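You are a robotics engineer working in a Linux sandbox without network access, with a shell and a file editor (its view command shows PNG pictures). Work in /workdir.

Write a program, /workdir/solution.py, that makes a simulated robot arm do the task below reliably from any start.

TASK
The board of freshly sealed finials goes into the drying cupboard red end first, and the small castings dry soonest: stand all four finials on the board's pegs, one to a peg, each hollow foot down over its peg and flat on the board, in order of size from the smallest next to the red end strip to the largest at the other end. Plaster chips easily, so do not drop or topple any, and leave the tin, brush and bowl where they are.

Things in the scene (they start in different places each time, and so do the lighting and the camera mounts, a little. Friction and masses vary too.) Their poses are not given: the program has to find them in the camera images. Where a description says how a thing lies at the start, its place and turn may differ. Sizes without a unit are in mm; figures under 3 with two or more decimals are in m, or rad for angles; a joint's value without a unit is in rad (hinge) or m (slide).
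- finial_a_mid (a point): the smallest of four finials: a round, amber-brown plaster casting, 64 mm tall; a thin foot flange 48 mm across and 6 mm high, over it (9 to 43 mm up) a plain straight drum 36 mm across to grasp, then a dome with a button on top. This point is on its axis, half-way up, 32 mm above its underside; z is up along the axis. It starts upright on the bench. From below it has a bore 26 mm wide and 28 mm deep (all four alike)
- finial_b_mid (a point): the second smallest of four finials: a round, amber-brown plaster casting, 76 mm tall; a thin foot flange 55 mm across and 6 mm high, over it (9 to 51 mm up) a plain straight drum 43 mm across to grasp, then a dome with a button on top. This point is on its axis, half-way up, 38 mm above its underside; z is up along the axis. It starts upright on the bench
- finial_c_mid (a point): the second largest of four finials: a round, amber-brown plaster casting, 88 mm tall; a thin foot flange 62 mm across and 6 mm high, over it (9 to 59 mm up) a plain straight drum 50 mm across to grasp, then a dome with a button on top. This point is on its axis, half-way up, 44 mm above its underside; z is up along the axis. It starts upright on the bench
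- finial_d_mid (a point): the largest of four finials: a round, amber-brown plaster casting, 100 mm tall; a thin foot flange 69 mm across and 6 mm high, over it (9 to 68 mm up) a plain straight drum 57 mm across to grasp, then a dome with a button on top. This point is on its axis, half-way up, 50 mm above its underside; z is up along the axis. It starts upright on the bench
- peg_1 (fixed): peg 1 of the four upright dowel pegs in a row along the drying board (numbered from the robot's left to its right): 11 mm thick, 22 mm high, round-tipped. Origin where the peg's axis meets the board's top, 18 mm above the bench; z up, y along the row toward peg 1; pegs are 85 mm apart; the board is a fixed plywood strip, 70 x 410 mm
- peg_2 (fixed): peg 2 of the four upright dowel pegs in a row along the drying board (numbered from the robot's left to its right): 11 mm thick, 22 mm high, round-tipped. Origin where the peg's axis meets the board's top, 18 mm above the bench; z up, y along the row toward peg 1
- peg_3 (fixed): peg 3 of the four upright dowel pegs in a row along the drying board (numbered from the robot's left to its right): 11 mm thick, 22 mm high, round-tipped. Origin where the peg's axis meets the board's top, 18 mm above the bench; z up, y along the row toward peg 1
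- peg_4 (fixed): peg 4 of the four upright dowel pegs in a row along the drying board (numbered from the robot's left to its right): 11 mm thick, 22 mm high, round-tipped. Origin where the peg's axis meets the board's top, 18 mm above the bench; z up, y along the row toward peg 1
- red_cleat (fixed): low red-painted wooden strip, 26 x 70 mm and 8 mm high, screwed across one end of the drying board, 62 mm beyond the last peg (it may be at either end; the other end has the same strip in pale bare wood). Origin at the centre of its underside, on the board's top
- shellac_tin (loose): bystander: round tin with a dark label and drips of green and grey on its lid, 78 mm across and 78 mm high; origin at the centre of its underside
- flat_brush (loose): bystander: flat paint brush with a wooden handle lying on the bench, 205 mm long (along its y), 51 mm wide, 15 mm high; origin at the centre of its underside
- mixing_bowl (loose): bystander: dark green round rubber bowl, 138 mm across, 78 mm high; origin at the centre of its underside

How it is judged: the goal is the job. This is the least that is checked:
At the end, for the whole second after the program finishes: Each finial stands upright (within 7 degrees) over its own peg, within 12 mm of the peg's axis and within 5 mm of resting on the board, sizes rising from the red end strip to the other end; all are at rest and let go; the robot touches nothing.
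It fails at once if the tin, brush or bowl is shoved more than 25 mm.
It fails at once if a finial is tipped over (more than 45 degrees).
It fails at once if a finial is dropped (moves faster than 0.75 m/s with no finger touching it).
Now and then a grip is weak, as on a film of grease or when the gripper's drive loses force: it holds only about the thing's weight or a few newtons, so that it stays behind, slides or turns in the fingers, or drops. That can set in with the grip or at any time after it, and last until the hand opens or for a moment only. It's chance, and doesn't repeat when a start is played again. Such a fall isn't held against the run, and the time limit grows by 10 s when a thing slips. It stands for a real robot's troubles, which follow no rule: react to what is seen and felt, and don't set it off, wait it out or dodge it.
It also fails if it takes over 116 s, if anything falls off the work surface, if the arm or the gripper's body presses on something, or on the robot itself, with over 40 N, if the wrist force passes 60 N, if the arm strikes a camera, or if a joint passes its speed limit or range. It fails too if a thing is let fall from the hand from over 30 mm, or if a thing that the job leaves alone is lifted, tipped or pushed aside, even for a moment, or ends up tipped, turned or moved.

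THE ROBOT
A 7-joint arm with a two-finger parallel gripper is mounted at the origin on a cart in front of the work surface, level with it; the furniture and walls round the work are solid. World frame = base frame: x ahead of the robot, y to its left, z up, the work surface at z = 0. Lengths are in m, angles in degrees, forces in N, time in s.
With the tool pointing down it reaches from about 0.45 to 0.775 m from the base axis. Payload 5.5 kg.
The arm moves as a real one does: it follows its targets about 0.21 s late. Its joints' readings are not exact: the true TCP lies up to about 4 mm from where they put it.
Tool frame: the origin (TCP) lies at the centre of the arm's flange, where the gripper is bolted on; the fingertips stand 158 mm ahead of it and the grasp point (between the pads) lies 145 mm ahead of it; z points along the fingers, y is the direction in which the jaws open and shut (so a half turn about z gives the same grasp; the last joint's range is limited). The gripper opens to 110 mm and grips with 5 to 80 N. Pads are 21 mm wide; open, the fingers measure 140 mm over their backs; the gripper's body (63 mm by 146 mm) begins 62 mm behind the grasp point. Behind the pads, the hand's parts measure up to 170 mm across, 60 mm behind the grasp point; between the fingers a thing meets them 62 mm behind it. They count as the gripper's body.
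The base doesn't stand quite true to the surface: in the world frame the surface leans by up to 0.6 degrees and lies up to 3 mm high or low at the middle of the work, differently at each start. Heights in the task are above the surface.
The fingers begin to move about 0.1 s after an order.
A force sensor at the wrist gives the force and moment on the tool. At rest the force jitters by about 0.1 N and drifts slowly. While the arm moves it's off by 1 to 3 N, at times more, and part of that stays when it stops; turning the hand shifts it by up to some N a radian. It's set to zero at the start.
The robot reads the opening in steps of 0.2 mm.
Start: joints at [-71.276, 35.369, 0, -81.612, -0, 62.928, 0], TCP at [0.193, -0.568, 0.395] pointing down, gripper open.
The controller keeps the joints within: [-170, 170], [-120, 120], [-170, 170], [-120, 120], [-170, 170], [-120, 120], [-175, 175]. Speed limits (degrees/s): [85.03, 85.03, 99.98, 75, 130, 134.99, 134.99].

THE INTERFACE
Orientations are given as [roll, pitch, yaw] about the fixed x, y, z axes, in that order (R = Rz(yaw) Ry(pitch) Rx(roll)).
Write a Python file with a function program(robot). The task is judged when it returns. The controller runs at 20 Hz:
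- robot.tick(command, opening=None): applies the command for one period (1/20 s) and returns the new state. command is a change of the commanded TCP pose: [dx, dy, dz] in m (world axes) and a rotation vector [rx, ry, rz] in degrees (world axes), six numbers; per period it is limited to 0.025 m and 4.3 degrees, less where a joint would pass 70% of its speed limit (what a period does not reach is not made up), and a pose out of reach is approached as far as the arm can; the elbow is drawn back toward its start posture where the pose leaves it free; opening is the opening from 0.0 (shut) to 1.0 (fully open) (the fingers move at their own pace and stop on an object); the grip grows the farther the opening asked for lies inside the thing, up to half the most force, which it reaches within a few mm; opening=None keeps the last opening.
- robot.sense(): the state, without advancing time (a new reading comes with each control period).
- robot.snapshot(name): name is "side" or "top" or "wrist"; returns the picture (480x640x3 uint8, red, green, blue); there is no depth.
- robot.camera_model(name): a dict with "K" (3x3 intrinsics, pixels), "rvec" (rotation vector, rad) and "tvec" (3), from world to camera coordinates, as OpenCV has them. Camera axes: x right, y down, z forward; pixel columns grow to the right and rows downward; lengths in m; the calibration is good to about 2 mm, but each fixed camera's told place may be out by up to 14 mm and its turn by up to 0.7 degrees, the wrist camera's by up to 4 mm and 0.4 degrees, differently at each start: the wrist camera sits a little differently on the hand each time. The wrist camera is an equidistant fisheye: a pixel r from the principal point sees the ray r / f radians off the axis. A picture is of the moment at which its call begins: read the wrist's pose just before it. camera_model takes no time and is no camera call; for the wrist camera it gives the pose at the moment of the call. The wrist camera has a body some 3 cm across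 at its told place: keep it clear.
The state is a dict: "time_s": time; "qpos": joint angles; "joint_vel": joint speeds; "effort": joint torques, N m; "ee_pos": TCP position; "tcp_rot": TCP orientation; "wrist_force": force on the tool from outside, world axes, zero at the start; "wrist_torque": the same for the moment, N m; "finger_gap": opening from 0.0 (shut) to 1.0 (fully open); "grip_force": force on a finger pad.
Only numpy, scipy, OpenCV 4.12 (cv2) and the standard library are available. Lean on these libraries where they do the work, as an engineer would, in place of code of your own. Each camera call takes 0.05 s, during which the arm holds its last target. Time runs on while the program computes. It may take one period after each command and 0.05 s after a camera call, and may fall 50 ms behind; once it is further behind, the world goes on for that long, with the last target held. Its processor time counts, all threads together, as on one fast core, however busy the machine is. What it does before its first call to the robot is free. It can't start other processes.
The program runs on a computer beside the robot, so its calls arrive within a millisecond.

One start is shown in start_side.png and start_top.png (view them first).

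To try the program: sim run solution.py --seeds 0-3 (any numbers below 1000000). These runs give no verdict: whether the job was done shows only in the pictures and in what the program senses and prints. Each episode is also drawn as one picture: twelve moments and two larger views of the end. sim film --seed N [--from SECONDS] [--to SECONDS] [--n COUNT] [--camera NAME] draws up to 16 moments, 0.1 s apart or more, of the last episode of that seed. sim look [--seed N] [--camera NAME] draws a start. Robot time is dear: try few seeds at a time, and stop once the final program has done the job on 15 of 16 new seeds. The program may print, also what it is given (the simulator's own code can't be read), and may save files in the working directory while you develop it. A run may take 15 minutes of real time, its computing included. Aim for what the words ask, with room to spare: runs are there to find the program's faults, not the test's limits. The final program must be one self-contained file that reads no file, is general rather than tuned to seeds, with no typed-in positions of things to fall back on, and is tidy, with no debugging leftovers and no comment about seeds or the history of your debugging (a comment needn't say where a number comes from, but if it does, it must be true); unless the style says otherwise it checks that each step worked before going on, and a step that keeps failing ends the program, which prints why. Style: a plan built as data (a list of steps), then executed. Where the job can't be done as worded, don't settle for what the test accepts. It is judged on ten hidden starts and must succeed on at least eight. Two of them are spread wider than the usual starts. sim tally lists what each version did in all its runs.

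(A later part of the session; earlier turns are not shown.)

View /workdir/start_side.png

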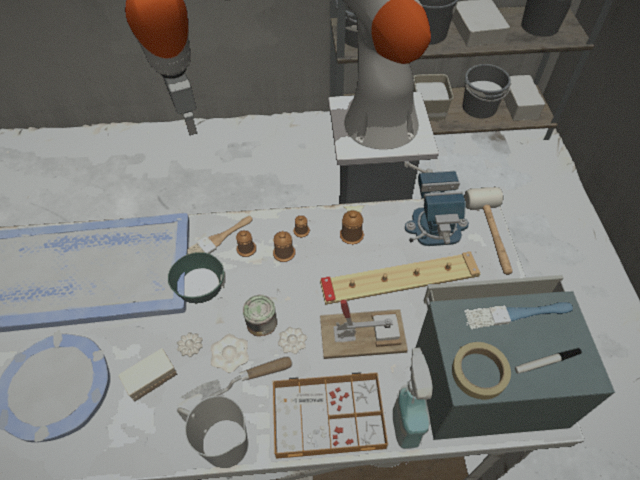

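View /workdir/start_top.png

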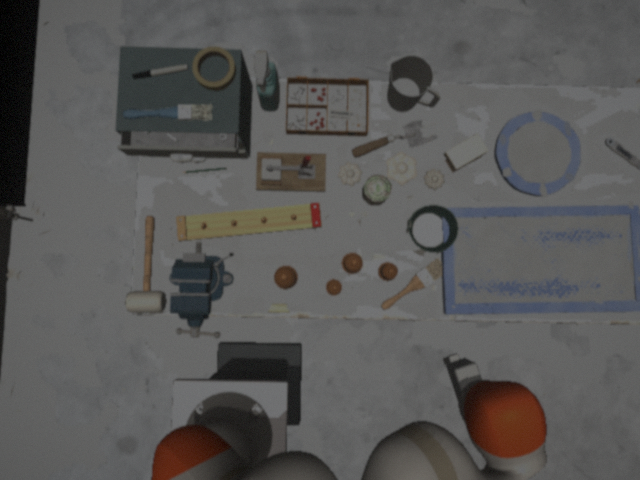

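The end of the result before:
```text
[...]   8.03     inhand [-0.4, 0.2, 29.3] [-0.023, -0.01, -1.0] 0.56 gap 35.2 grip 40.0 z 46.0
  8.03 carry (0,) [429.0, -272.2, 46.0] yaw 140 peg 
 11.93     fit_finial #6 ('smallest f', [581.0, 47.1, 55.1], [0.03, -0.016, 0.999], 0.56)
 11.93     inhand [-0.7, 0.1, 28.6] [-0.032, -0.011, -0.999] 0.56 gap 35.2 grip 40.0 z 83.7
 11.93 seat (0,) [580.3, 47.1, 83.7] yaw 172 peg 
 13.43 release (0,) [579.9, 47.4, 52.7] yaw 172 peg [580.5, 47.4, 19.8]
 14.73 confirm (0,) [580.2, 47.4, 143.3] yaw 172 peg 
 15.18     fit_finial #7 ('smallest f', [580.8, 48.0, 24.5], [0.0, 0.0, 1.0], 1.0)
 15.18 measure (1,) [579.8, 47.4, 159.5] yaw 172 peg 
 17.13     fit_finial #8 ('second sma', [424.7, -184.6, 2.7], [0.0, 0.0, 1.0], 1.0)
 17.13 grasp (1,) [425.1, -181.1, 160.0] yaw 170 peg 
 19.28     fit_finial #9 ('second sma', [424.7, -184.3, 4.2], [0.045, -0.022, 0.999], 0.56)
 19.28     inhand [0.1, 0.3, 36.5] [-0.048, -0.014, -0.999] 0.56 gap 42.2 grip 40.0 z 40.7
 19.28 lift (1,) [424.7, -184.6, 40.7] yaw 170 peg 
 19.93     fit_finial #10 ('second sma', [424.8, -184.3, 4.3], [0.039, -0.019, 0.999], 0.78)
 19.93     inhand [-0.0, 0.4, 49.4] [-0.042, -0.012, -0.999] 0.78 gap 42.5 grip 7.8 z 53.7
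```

```bash
cd /workdir; cat > tl.py <<'E'
import pickle,sys,numpy as np
L=pickle.load(open(f'd/log_{sys.argv[1]}.pkl','rb'))
for st,c,o in L['ticks']:
    if float(sys.argv[2])<=st['time_s']<=float(sys.argv[3]):
        print('%.2f'%st['time_s'],(st['ee_pos']*1000-[0,0,145]).round(1),'dz %.1f'%(c[2]*1000),st['wrist_force'].round(1),st['wrist_torque'].round(2),'gap %.1f grip %.1f'%(st['finger_gap']*110,st['grip_force']),o or '')
E
cat > sh.py <<'E'
import pickle,sys,numpy as np,cv2
L=pickle.load(open(f'd/log_{sys.argv[1]}.pkl','rb'))
I=[cv2.putText(L['shots'][int(k)][2][...,::-1].copy(),k,(5,25),0,.8,(0,0,255),2) for k in sys.argv[2:]]
if len(I)%2:I.append(I[0]*0)
cv2.imwrite('m0.png',np.vstack([np.hstack(I[i:i+2]) for i in range(0,len(I),2)]))
E
python3 tl.py 8448 6.7 8.6; echo; python3 tl.py 8448 12.3 14.2; echo;python3 tl.py 8448 18.6 21; python3 sh.py 8448 2 4 6 7 9 10
```

View /workdir/m0.png

```text
6.73 [ 429.1 -272.3   42.6] dz -0.7 [-4.9 -0.5 -0.7] [-0.01  0.16 -0.03] gap 56.0 grip 0.0 
6.78 [ 429.  -272.3   39.6] dz 0.0 [-5.3 -0.4 -0.8] [-0.02  0.17 -0.03] gap 56.0 grip 0.0 
6.83 [ 429.  -272.2   37.3] dz 0.0 [-4.9 -0.3 -0.8] [-0.    0.16 -0.02] gap 56.0 grip 0.0 
6.88 [ 429.  -272.2   35.7] dz 0.0 [-4.8 -0.  -0.4] [-0.    0.16 -0.02] gap 56.0 grip 0.0 
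6.93 [ 429.  -272.2   34.7] dz 0.0 [-4.9 -0.1 -0.1] [-0.01  0.17 -0.02] gap 56.0 grip 0.0 
6.98 [ 429.  -272.2   34. ] dz 0.0 [-5.  -0.2 -0.1] [-0.01  0.18 -0.04] gap 56.0 grip 0.0 
7.03 [ 429.  -272.2   33.6] dz 0.0 [-4.8 -0.6 -0.3] [-0.01  0.16 -0.03] gap 56.0 grip 0.0 
7.08 [ 429.  -272.2   33.3] dz 0.0 [-4.8 -0.2 -0.3] [-0.    0.16 -0.02] gap 56.0 grip 0.0 0.2727272727272727
7.13 [ 429.  -272.2   33.2] dz 0.0 [-5.2 -0.2 -0.1] [-0.    0.17 -0.03] gap 56.0 grip 0.0 
7.18 [ 429.  -272.2   33.1] dz 0.0 [-5.1 -0.1 -0. ] [ 0.    0.17 -0.03] gap 46.9 grip 0.0 
7.23 [ 429.  -272.2   33. ] dz 0.0 [-5.2 -0.4 -0.1] [-0.03  0.19 -0.02] gap 36.0 grip 0.0 
7.28 [ 429.  -272.2   33. ] dz 0.0 [-5.4  0.2  2.6] [ 0.09  0.25 -0.02] gap 35.2 grip 40.0 
7.33 [ 429.  -272.2   33. ] dz 0.0 [-5.6  0.3  2.9] [ 0.1   0.25 -0.03] gap 35.2 grip 40.0 
7.43 [ 429.  -272.3   33. ] dz 0.6 [-5.5  0.1  3.5] [ 0.09  0.26 -0.01] gap 35.2 grip 40.0 
7.48 [ 429.  -272.2   33. ] dz 1.3 [-4.9 -0.   0.1] [ 0.02  0.17 -0.03] gap 35.2 grip 40.0 
7.53 [ 429.  -272.2   33.2] dz 1.9 [-4.8 -0.  -1.3] [ 0.01  0.16 -0.01] gap 35.2 grip 40.0 
7.58 [ 429.  -272.2   33.6] dz 2.5 [-4.5 -0.1 -1.5] [ 0.    0.16 -0.02] gap 35.2 grip 40.0 
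7.63 [ 429.  -272.2   34.6] dz 2.5 [-4.8 -0.  -1.4] [-0.    0.16 -0.02] gap 35.2 grip 40.0 
7.68 [ 429.  -272.2   35.9] dz 2.5 [-5.  -0.1 -1.3] [ 0.    0.16 -0.02] gap 35.2 grip 40.0 
7.73 [ 429.  -272.2   37.7] dz 1.9 [-4.8  0.2 -1.3] [-0.    0.15 -0.02] gap 35.2 grip 40.0 
7.78 [ 429.  -272.2   39.7] dz 1.3 [-4.5  0.2 -1.3] [-0.    0.15 -0.02] gap 35.2 grip 40.0 
7.83 [ 429.  -272.2   41.7] dz 0.6 [-4.8 -0.1 -0.5] [-0.01  0.15 -0.03] gap 35.2 grip 40.0 
7.88 [ 429.  -272.2   43.5] dz 0.0 [-4.8 -0.2 -0.2] [ 0.    0.17 -0.02] gap 35.2 grip 40.0 
7.93 [ 429.  -272.2   44.9] dz 0.0 [-4.6  0.1 -0.5] [-0.01  0.16 -0.03] gap 35.2 grip 40.0 
7.98 [ 429.  -272.2   46. ] dz 0.0 [-5.  -0.5 -0.7] [-0.01  0.16 -0.02] gap 35.2 grip 40.0 
8.08 [ 429.  -272.2   47.1] dz 1.1 [-4.6 -0.1 -0.7] [-0.    0.15 -0.03] gap 35.2 grip 40.0 
8.13 [ 429.  -272.2   47.5] dz 2.2 [-4.7 -0.3 -1.2] [-0.    0.15 -0.02] gap 35.2 grip 40.0 
8.18 [ 429.  -272.2   48. ] dz 3.2 [-4.7 -0.2 -1.3] [-0.01  0.15 -0.02] gap 35.2 grip 40.0 
8.23 [ 429.  -272.2   49. ] dz 4.3 [-4.9 -0.3 -1.2] [-0.01  0.17 -0.02] gap 35.2 grip 40.0 
8.28 [ 429.  -272.2   50.7] dz 5.4 [-4.8 -0.2 -1.7] [-0.01  0.16 -0.03] gap 35.2 grip 40.0 
8.33 [ 428.9 -272.2   53.2] dz 6.5 [-4.8 -1.1 -1.3] [-0.03  0.17 -0.02] gap 35.2 grip 40.0 
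8.38 [ 429.  -272.2   56.6] dz 5.4 [-5.3 -0.3 -1.5] [ 0.    0.17 -0.03] gap 35.2 grip 40.0 
8.43 [ 429.  -272.2   60.9] dz 4.3 [-5.2 -0.7 -1.3] [-0.01  0.16 -0.02] gap 35.2 grip 40.0 
8.48 [ 429.1 -272.2   65.6] dz 3.2 [-4.8 -0.6 -0.6] [-0.01  0.15 -0.02] gap 35.2 grip 40.0 
8.53 [ 429.1 -272.2   70.2] dz 2.2 [-4.7  0.2 -0.9] [ 0.    0.14 -0.02] gap 35.2 grip 40.0 
8.58 [ 429.1 -272.3   74.5] dz 1.1 [-4.8 -0.3 -0.8] [-0.01  0.16 -0.03] gap 35.2 grip 40.0 

12.33 [579.9  47.4  78.4] dz -1.3 [-8.7 -2.7 -0.4] [-0.1   0.3  -0.07] gap 35.2 grip 40.0 
12.38 [579.8  47.4  77.3] dz -1.2 [-9.  -2.9 -0.5] [-0.11  0.3  -0.08] gap 35.2 grip 40.0 
12.43 [579.8  47.3  76.2] dz -1.3 [-8.9 -2.9 -0.7] [-0.1   0.29 -0.07] gap 35.2 grip 40.0 
12.48 [579.8  47.4  75.1] dz -1.2 [-8.5 -2.9 -0.5] [-0.12  0.27 -0.06] gap 35.2 grip 40.0 
12.53 [579.8  47.4  73.8] dz -1.3 [-8.5 -2.6 -0.6] [-0.09  0.28 -0.07] gap 35.2 grip 40.0 
12.58 [579.8  47.4  72.6] dz -1.2 [-8.4 -2.9 -0.9] [-0.09  0.28 -0.06] gap 35.2 grip 40.0 
12.63 [579.8  47.4  71.4] dz -1.3 [-8.9 -2.9 -0.6] [-0.11  0.3  -0.07] gap 35.2 grip 40.0 
12.68 [579.8  47.4  70.2] dz -1.2 [-8.7 -3.3 -0.9] [-0.12  0.29 -0.06] gap 35.2 grip 40.0 
12.73 [579.8  47.4  68.9] dz -1.3 [-8.8 -3.1 -0.8] [-0.1   0.29 -0.07] gap 35.2 grip 40.0 
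12.78 [579.8  47.4  67.7] dz -1.2 [-8.6 -2.8 -0.6] [-0.1   0.28 -0.07] gap 35.2 grip 40.0 
12.83 [579.8  47.4  66.4] dz -1.3 [-8.6 -3.1 -0.5] [-0.1   0.28 -0.06] gap 35.2 grip 40.0 
12.88 [579.8  47.4  65.2] dz -1.2 [-8.7 -3.1 -0.6] [-0.1   0.29 -0.06] gap 35.2 grip 40.0 
12.93 [579.8  47.4  64. ] dz -1.3 [-8.7 -3.3 -0.7] [-0.12  0.3  -0.06] gap 35.2 grip 40.0 
12.98 [579.7  47.4  62.7] dz -1.2 [-8.6 -3.5 -0.6] [-0.12  0.29 -0.06] gap 35.2 grip 40.0 
13.03 [579.8  47.4  61.4] dz -1.3 [-8.5 -3.3 -0.6] [-0.12  0.29 -0.06] gap 35.2 grip 40.0 
13.08 [579.8  47.4  60.2] dz -1.2 [-8.2 -3.  -0.4] [-0.12  0.29 -0.05] gap 35.2 grip 40.0 
13.13 [579.8  47.4  59. ] dz -1.3 [-8.7 -3.2 -0.6] [-0.11  0.3  -0.06] gap 35.2 grip 40.0 
13.18 [579.7  47.4  57.7] dz -1.2 [-8.7 -3.  -0.6] [-0.1   0.28 -0.07] gap 35.2 grip 40.0 
13.23 [579.8  47.4  56.5] dz -1.3 [-8.6 -3.2 -0.9] [-0.11  0.3  -0.07] gap 35.2 grip 40.0 
13.28 [579.8  47.4  55.2] dz -0.4 [-8.9 -3.6 -1.1] [-0.12  0.29 -0.06] gap 35.2 grip 40.0 
13.33 [579.8  47.4  54. ] dz -0.4 [-9.1 -3.3 -1. ] [-0.1   0.32 -0.07] gap 35.2 grip 40.0 
13.38 [579.8  47.4  53. ] dz -0.4 [-15.   -4.8  20.9] [-0.24  1.19 -0.07] gap 35.2 grip 40.0 
13.43 [580.   47.4  52.7] dz 2.8 [-20.   -4.4  44.5] [-0.18  2.24 -0.07] gap 35.2 grip 40.0 
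13.48 [580.1  47.4  52.7] dz 0.0 [-20.1  -4.2  45.8] [-0.21  2.31 -0.07] gap 35.2 grip 40.0 0.45454545454545453
13.53 [580.   47.4  52.8] dz 0.0 [-16.3  -3.8  30.6] [-0.14  1.62 -0.07] gap 35.2 grip 40.0 
13.58 [579.9  47.4  52.5] dz 0.0 [-9.4 -3.2 -0.5] [-0.11  0.34 -0.06] gap 42.8 grip 0.0 
13.63 [579.8  47.4  52.5] dz 0.0 [-9.  -3.3 -0.2] [-0.12  0.31 -0.07] gap 47.5 grip 0.0 
13.68 [579.8  47.4  52.6] dz 0.0 [-8.8 -3.2 -0. ] [-0.11  0.29 -0.07] gap 49.2 grip 0.0 
13.73 [579.8  47.4  52.7] dz 0.0 [-8.7 -3.2  0.1] [-0.12  0.29 -0.07] gap 49.7 grip 0.0 
13.78 [579.8  47.4  52.9] dz 0.0 [-8.7 -3.1 -0. ] [-0.12  0.29 -0.06] gap 49.8 grip 0.0 
13.83 [579.8  47.4  52.9] dz 0.0 [-8.9 -3.3 -0.1] [-0.11  0.29 -0.07] gap 50.0 grip 0.0 
13.88 [579.8  47.4  53. ] dz 0.0 [-8.7 -3.2 -0.2] [-0.11  0.3  -0.07] gap 50.0 grip 0.0 
13.93 [579.8  47.4  52.9] dz 1.3 [-8.8 -3.1  0.1] [-0.11  0.31 -0.07] gap 50.0 grip 0.0 
13.98 [579.8  47.4  53.1] dz 2.6 [-8.8 -3.2 -0.1] [-0.11  0.3  -0.06] gap 50.0 grip 0.0 
14.03 [579.7  47.4  53.5] dz 4.0 [-8.9 -3.  -0.6] [-0.11  0.3  -0.07] gap 50.0 grip 0.0 
14.08 [579.7  47.4  54.6] dz 5.3 [-8.9 -3.  -0.5] [-0.1   0.3  -0.07] gap 50.0 grip 0.0 
14.13 [579.7  47.4  56.5] dz 6.6 [-8.8 -3.  -1.3] [-0.1   0.29 -0.07] gap 50.0 grip 0.0 
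14.18 [579.7  47.4  59.5] dz 7.9 [-8.8 -3.1 -0.9] [-0.12  0.29 -0.07] gap 50.0 grip 0.0 

18.63 [ 424.8 -184.7   50.4] dz -0.7 [-8.7 -2.5 -1.2] [-0.08  0.3  -0.07] gap 63.0 grip 0.0 
18.68 [ 424.7 -184.6   47.3] dz 0.0 [-8.9 -2.7 -0.7] [-0.09  0.29 -0.06] gap 63.0 grip 0.0 
18.73 [ 424.7 -184.7   45.1] dz 0.0 [-8.8 -2.8 -0.7] [-0.09  0.29 -0.06] gap 63.0 grip 0.0 
18.78 [ 424.6 -184.6   43.4] dz 0.0 [-8.5 -2.7 -0.4] [-0.1   0.3  -0.06] gap 63.0 grip 0.0 
18.83 [ 424.7 -184.6   42.4] dz 0.0 [-8.7 -2.5 -0.4] [-0.09  0.3  -0.07] gap 63.0 grip 0.0 
18.88 [ 424.7 -184.6   41.8] dz 0.0 [-8.2 -3.  -0.2] [-0.11  0.28 -0.05] gap 63.0 grip 0.0 
18.93 [ 424.6 -184.6   41.3] dz 0.0 [-8.2 -3.1 -0.4] [-0.11  0.28 -0.07] gap 63.0 grip 0.0 
18.98 [ 424.7 -184.6   41.1] dz 0.0 [-8.2 -3.3 -0.3] [-0.11  0.28 -0.06] gap 63.0 grip 0.0 0.33636363636363636
19.03 [ 424.6 -184.6   40.9] dz 0.0 [-8.3 -3.3 -0.2] [-0.11  0.28 -0.06] gap 63.0 grip 0.0 
19.08 [ 424.6 -184.7   40.8] dz 0.0 [-8.3 -3.2 -0.1] [-0.11  0.28 -0.06] gap 53.9 grip 0.0 
19.13 [ 424.7 -184.6   40.8] dz 0.0 [-8.1 -4.  -0. ] [-0.11  0.27 -0.05] gap 43.0 grip 0.2 
19.18 [ 424.7 -184.7   40.7] dz 0.0 [-9.  -3.4  3.4] [-0.06  0.41 -0.05] gap 42.2 grip 40.0 
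19.23 [ 424.7 -184.6   40.7] dz 0.0 [-9.1 -3.   4.1] [-0.05  0.44 -0.03] gap 42.2 grip 40.0 
19.33 [ 424.6 -184.7   40.7] dz 0.6 [-8.1 -3.1  0.5] [-0.01  0.22 -0.04] gap 42.2 grip 40.0 
19.38 [ 424.7 -184.6   40.7] dz 1.3 [-8.3 -3.  -0.4] [-0.06  0.26 -0.07] gap 42.7 grip 10.2 
19.43 [ 424.6 -184.6   40.9] dz 1.9 [-8.3 -3.  -1.1] [-0.09  0.26 -0.06] gap 42.7 grip 8.1 
19.48 [ 424.6 -184.6   41.4] dz 2.5 [-8.4 -3.  -1.3] [-0.08  0.26 -0.05] gap 42.7 grip 7.8 
19.53 [ 424.6 -184.6   42.3] dz 2.5 [-8.3 -3.  -1.2] [-0.1   0.26 -0.06] gap 42.7 grip 7.8 
19.58 [ 424.6 -184.6   43.7] dz 2.5 [-8.  -2.7 -1.2] [-0.09  0.27 -0.05] gap 42.7 grip 7.8 
19.63 [ 424.6 -184.6   45.4] dz 1.9 [-8.5 -2.4 -0.9] [-0.09  0.28 -0.06] gap 42.7 grip 7.8 
19.68 [ 424.7 -184.6   47.4] dz 1.3 [-8.7 -2.7 -0.8] [-0.09  0.29 -0.06] gap 42.7 grip 7.8 
19.73 [ 424.7 -184.6   49.4] dz 0.6 [-8.6 -2.8 -0.3] [-0.07  0.28 -0.06] gap 42.5 grip 7.8 
19.78 [ 424.7 -184.6   51.2] dz 0.0 [-8.4 -2.9 -0.5] [-0.1   0.28 -0.06] gap 42.5 grip 7.8 
19.83 [ 424.7 -184.6   52.7] dz 0.0 [-8.7 -3.  -0.7] [-0.09  0.29 -0.06] gap 42.5 grip 7.8 
19.88 [ 424.7 -184.7   53.7] dz 0.0 [-8.8 -3.  -0.8] [-0.1   0.29 -0.06] gap 42.5 grip 7.8 
19.98 [ 424.7 -184.6   54.9] dz 0.0 [-8.6 -3.1 -0.6] [-0.1   0.29 -0.05] gap 42.5 grip 7.8 
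20.03 [ 424.7 -184.6   55.1] dz 0.0 [-8.5 -2.9 -0.7] [-0.1   0.28 -0.06] gap 42.5 grip 7.8 
20.08 [ 424.6 -184.6   55.3] dz 0.0 [-8.6 -2.7 -0.8] [-0.09  0.29 -0.06] gap 42.5 grip 7.8 
20.13 [ 424.7 -184.6   55.4] dz 0.0 [-8.5 -2.8 -0.6] [-0.1   0.28 -0.08] gap 42.5 grip 7.8 
20.18 [ 424.7 -184.6   55.5] dz 0.0 [-8.5 -2.8 -0.7] [-0.09  0.29 -0.06] gap 42.5 grip 7.8 
20.23 [ 424.6 -184.6   55.6] dz 0.0 [-8.4 -2.9 -0.9] [-0.11  0.29 -0.06] gap 42.5 grip 7.8 
20.28 [ 424.7 -184.6   55.6] dz 0.0 [-8.6 -2.9 -0.6] [-0.09  0.29 -0.07] gap 42.5 grip 7.8 
20.33 [ 424.7 -184.6   55.6] dz 0.0 [-8.5 -2.8 -0.6] [-0.09  0.29 -0.07] gap 42.5 grip 7.8 
20.38 [ 424.6 -184.6   55.6] dz 0.0 [-8.5 -2.8 -0.7] [-0.1   0.28 -0.07] gap 42.5 grip 7.8 
20.43 [ 424.7 -184.6   55.6] dz 0.0 [-8.4 -2.9 -0.8] [-0.09  0.29 -0.07] gap 42.5 grip 7.8 
20.48 [ 424.7 -184.6   55.6] dz 0.0 [-8.5 -2.8 -0.8] [-0.09  0.28 -0.06] gap 42.5 grip 7.8 
20.53 [ 424.7 -184.6   55.7] dz 0.0 [-8.3 -2.8 -0.8] [-0.1   0.28 -0.06] gap 42.5 grip 7.8 
20.58 [ 424.7 -184.6   55.6] dz 0.0 [-8.5 -2.7 -0.7] [-0.1   0.28 -0.06] gap 42.5 grip 7.8 
20.63 [ 424.6 -184.6   55.7] dz 0.0 [-8.4 -2.9 -0.8] [-0.1   0.28 -0.06] gap 42.5 grip 7.8 
20.68 [ 424.6 -184.6   55.6] dz 0.0 [-8.4 -2.9 -0.7] [-0.1   0.29 -0.06] gap 42.5 grip 7.8 
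20.73 [ 424.7 -184.6   55.7] dz 0.0 [-8.5 -2.7 -0.7] [-0.1   0.29 -0.06] gap 42.5 grip 7.8 
20.78 [ 424.7 -184.6   55.6] dz 0.0 [-8.5 -2.9 -0.8] [-0.1   0.28 -0.06] gap 42.5 grip 7.8 
20.83 [ 424.6 -184.6   55.6] dz 0.0 [-8.5 -2.9 -0.5] [-0.11  0.27 -0.06] gap 42.5 grip 7.8 
20.88 [ 424.7 -184.6   55.7] dz 0.0 [-8.5 -2.9 -0.7] [-0.09  0.28 -0.06] gap 42.5 grip 7.8 
20.93 [ 424.7 -184.7   55.6] dz 0.0 [-8.4 -2.9 -0.9] [-0.1   0.28 -0.06] gap 42.5 grip 7.8
```

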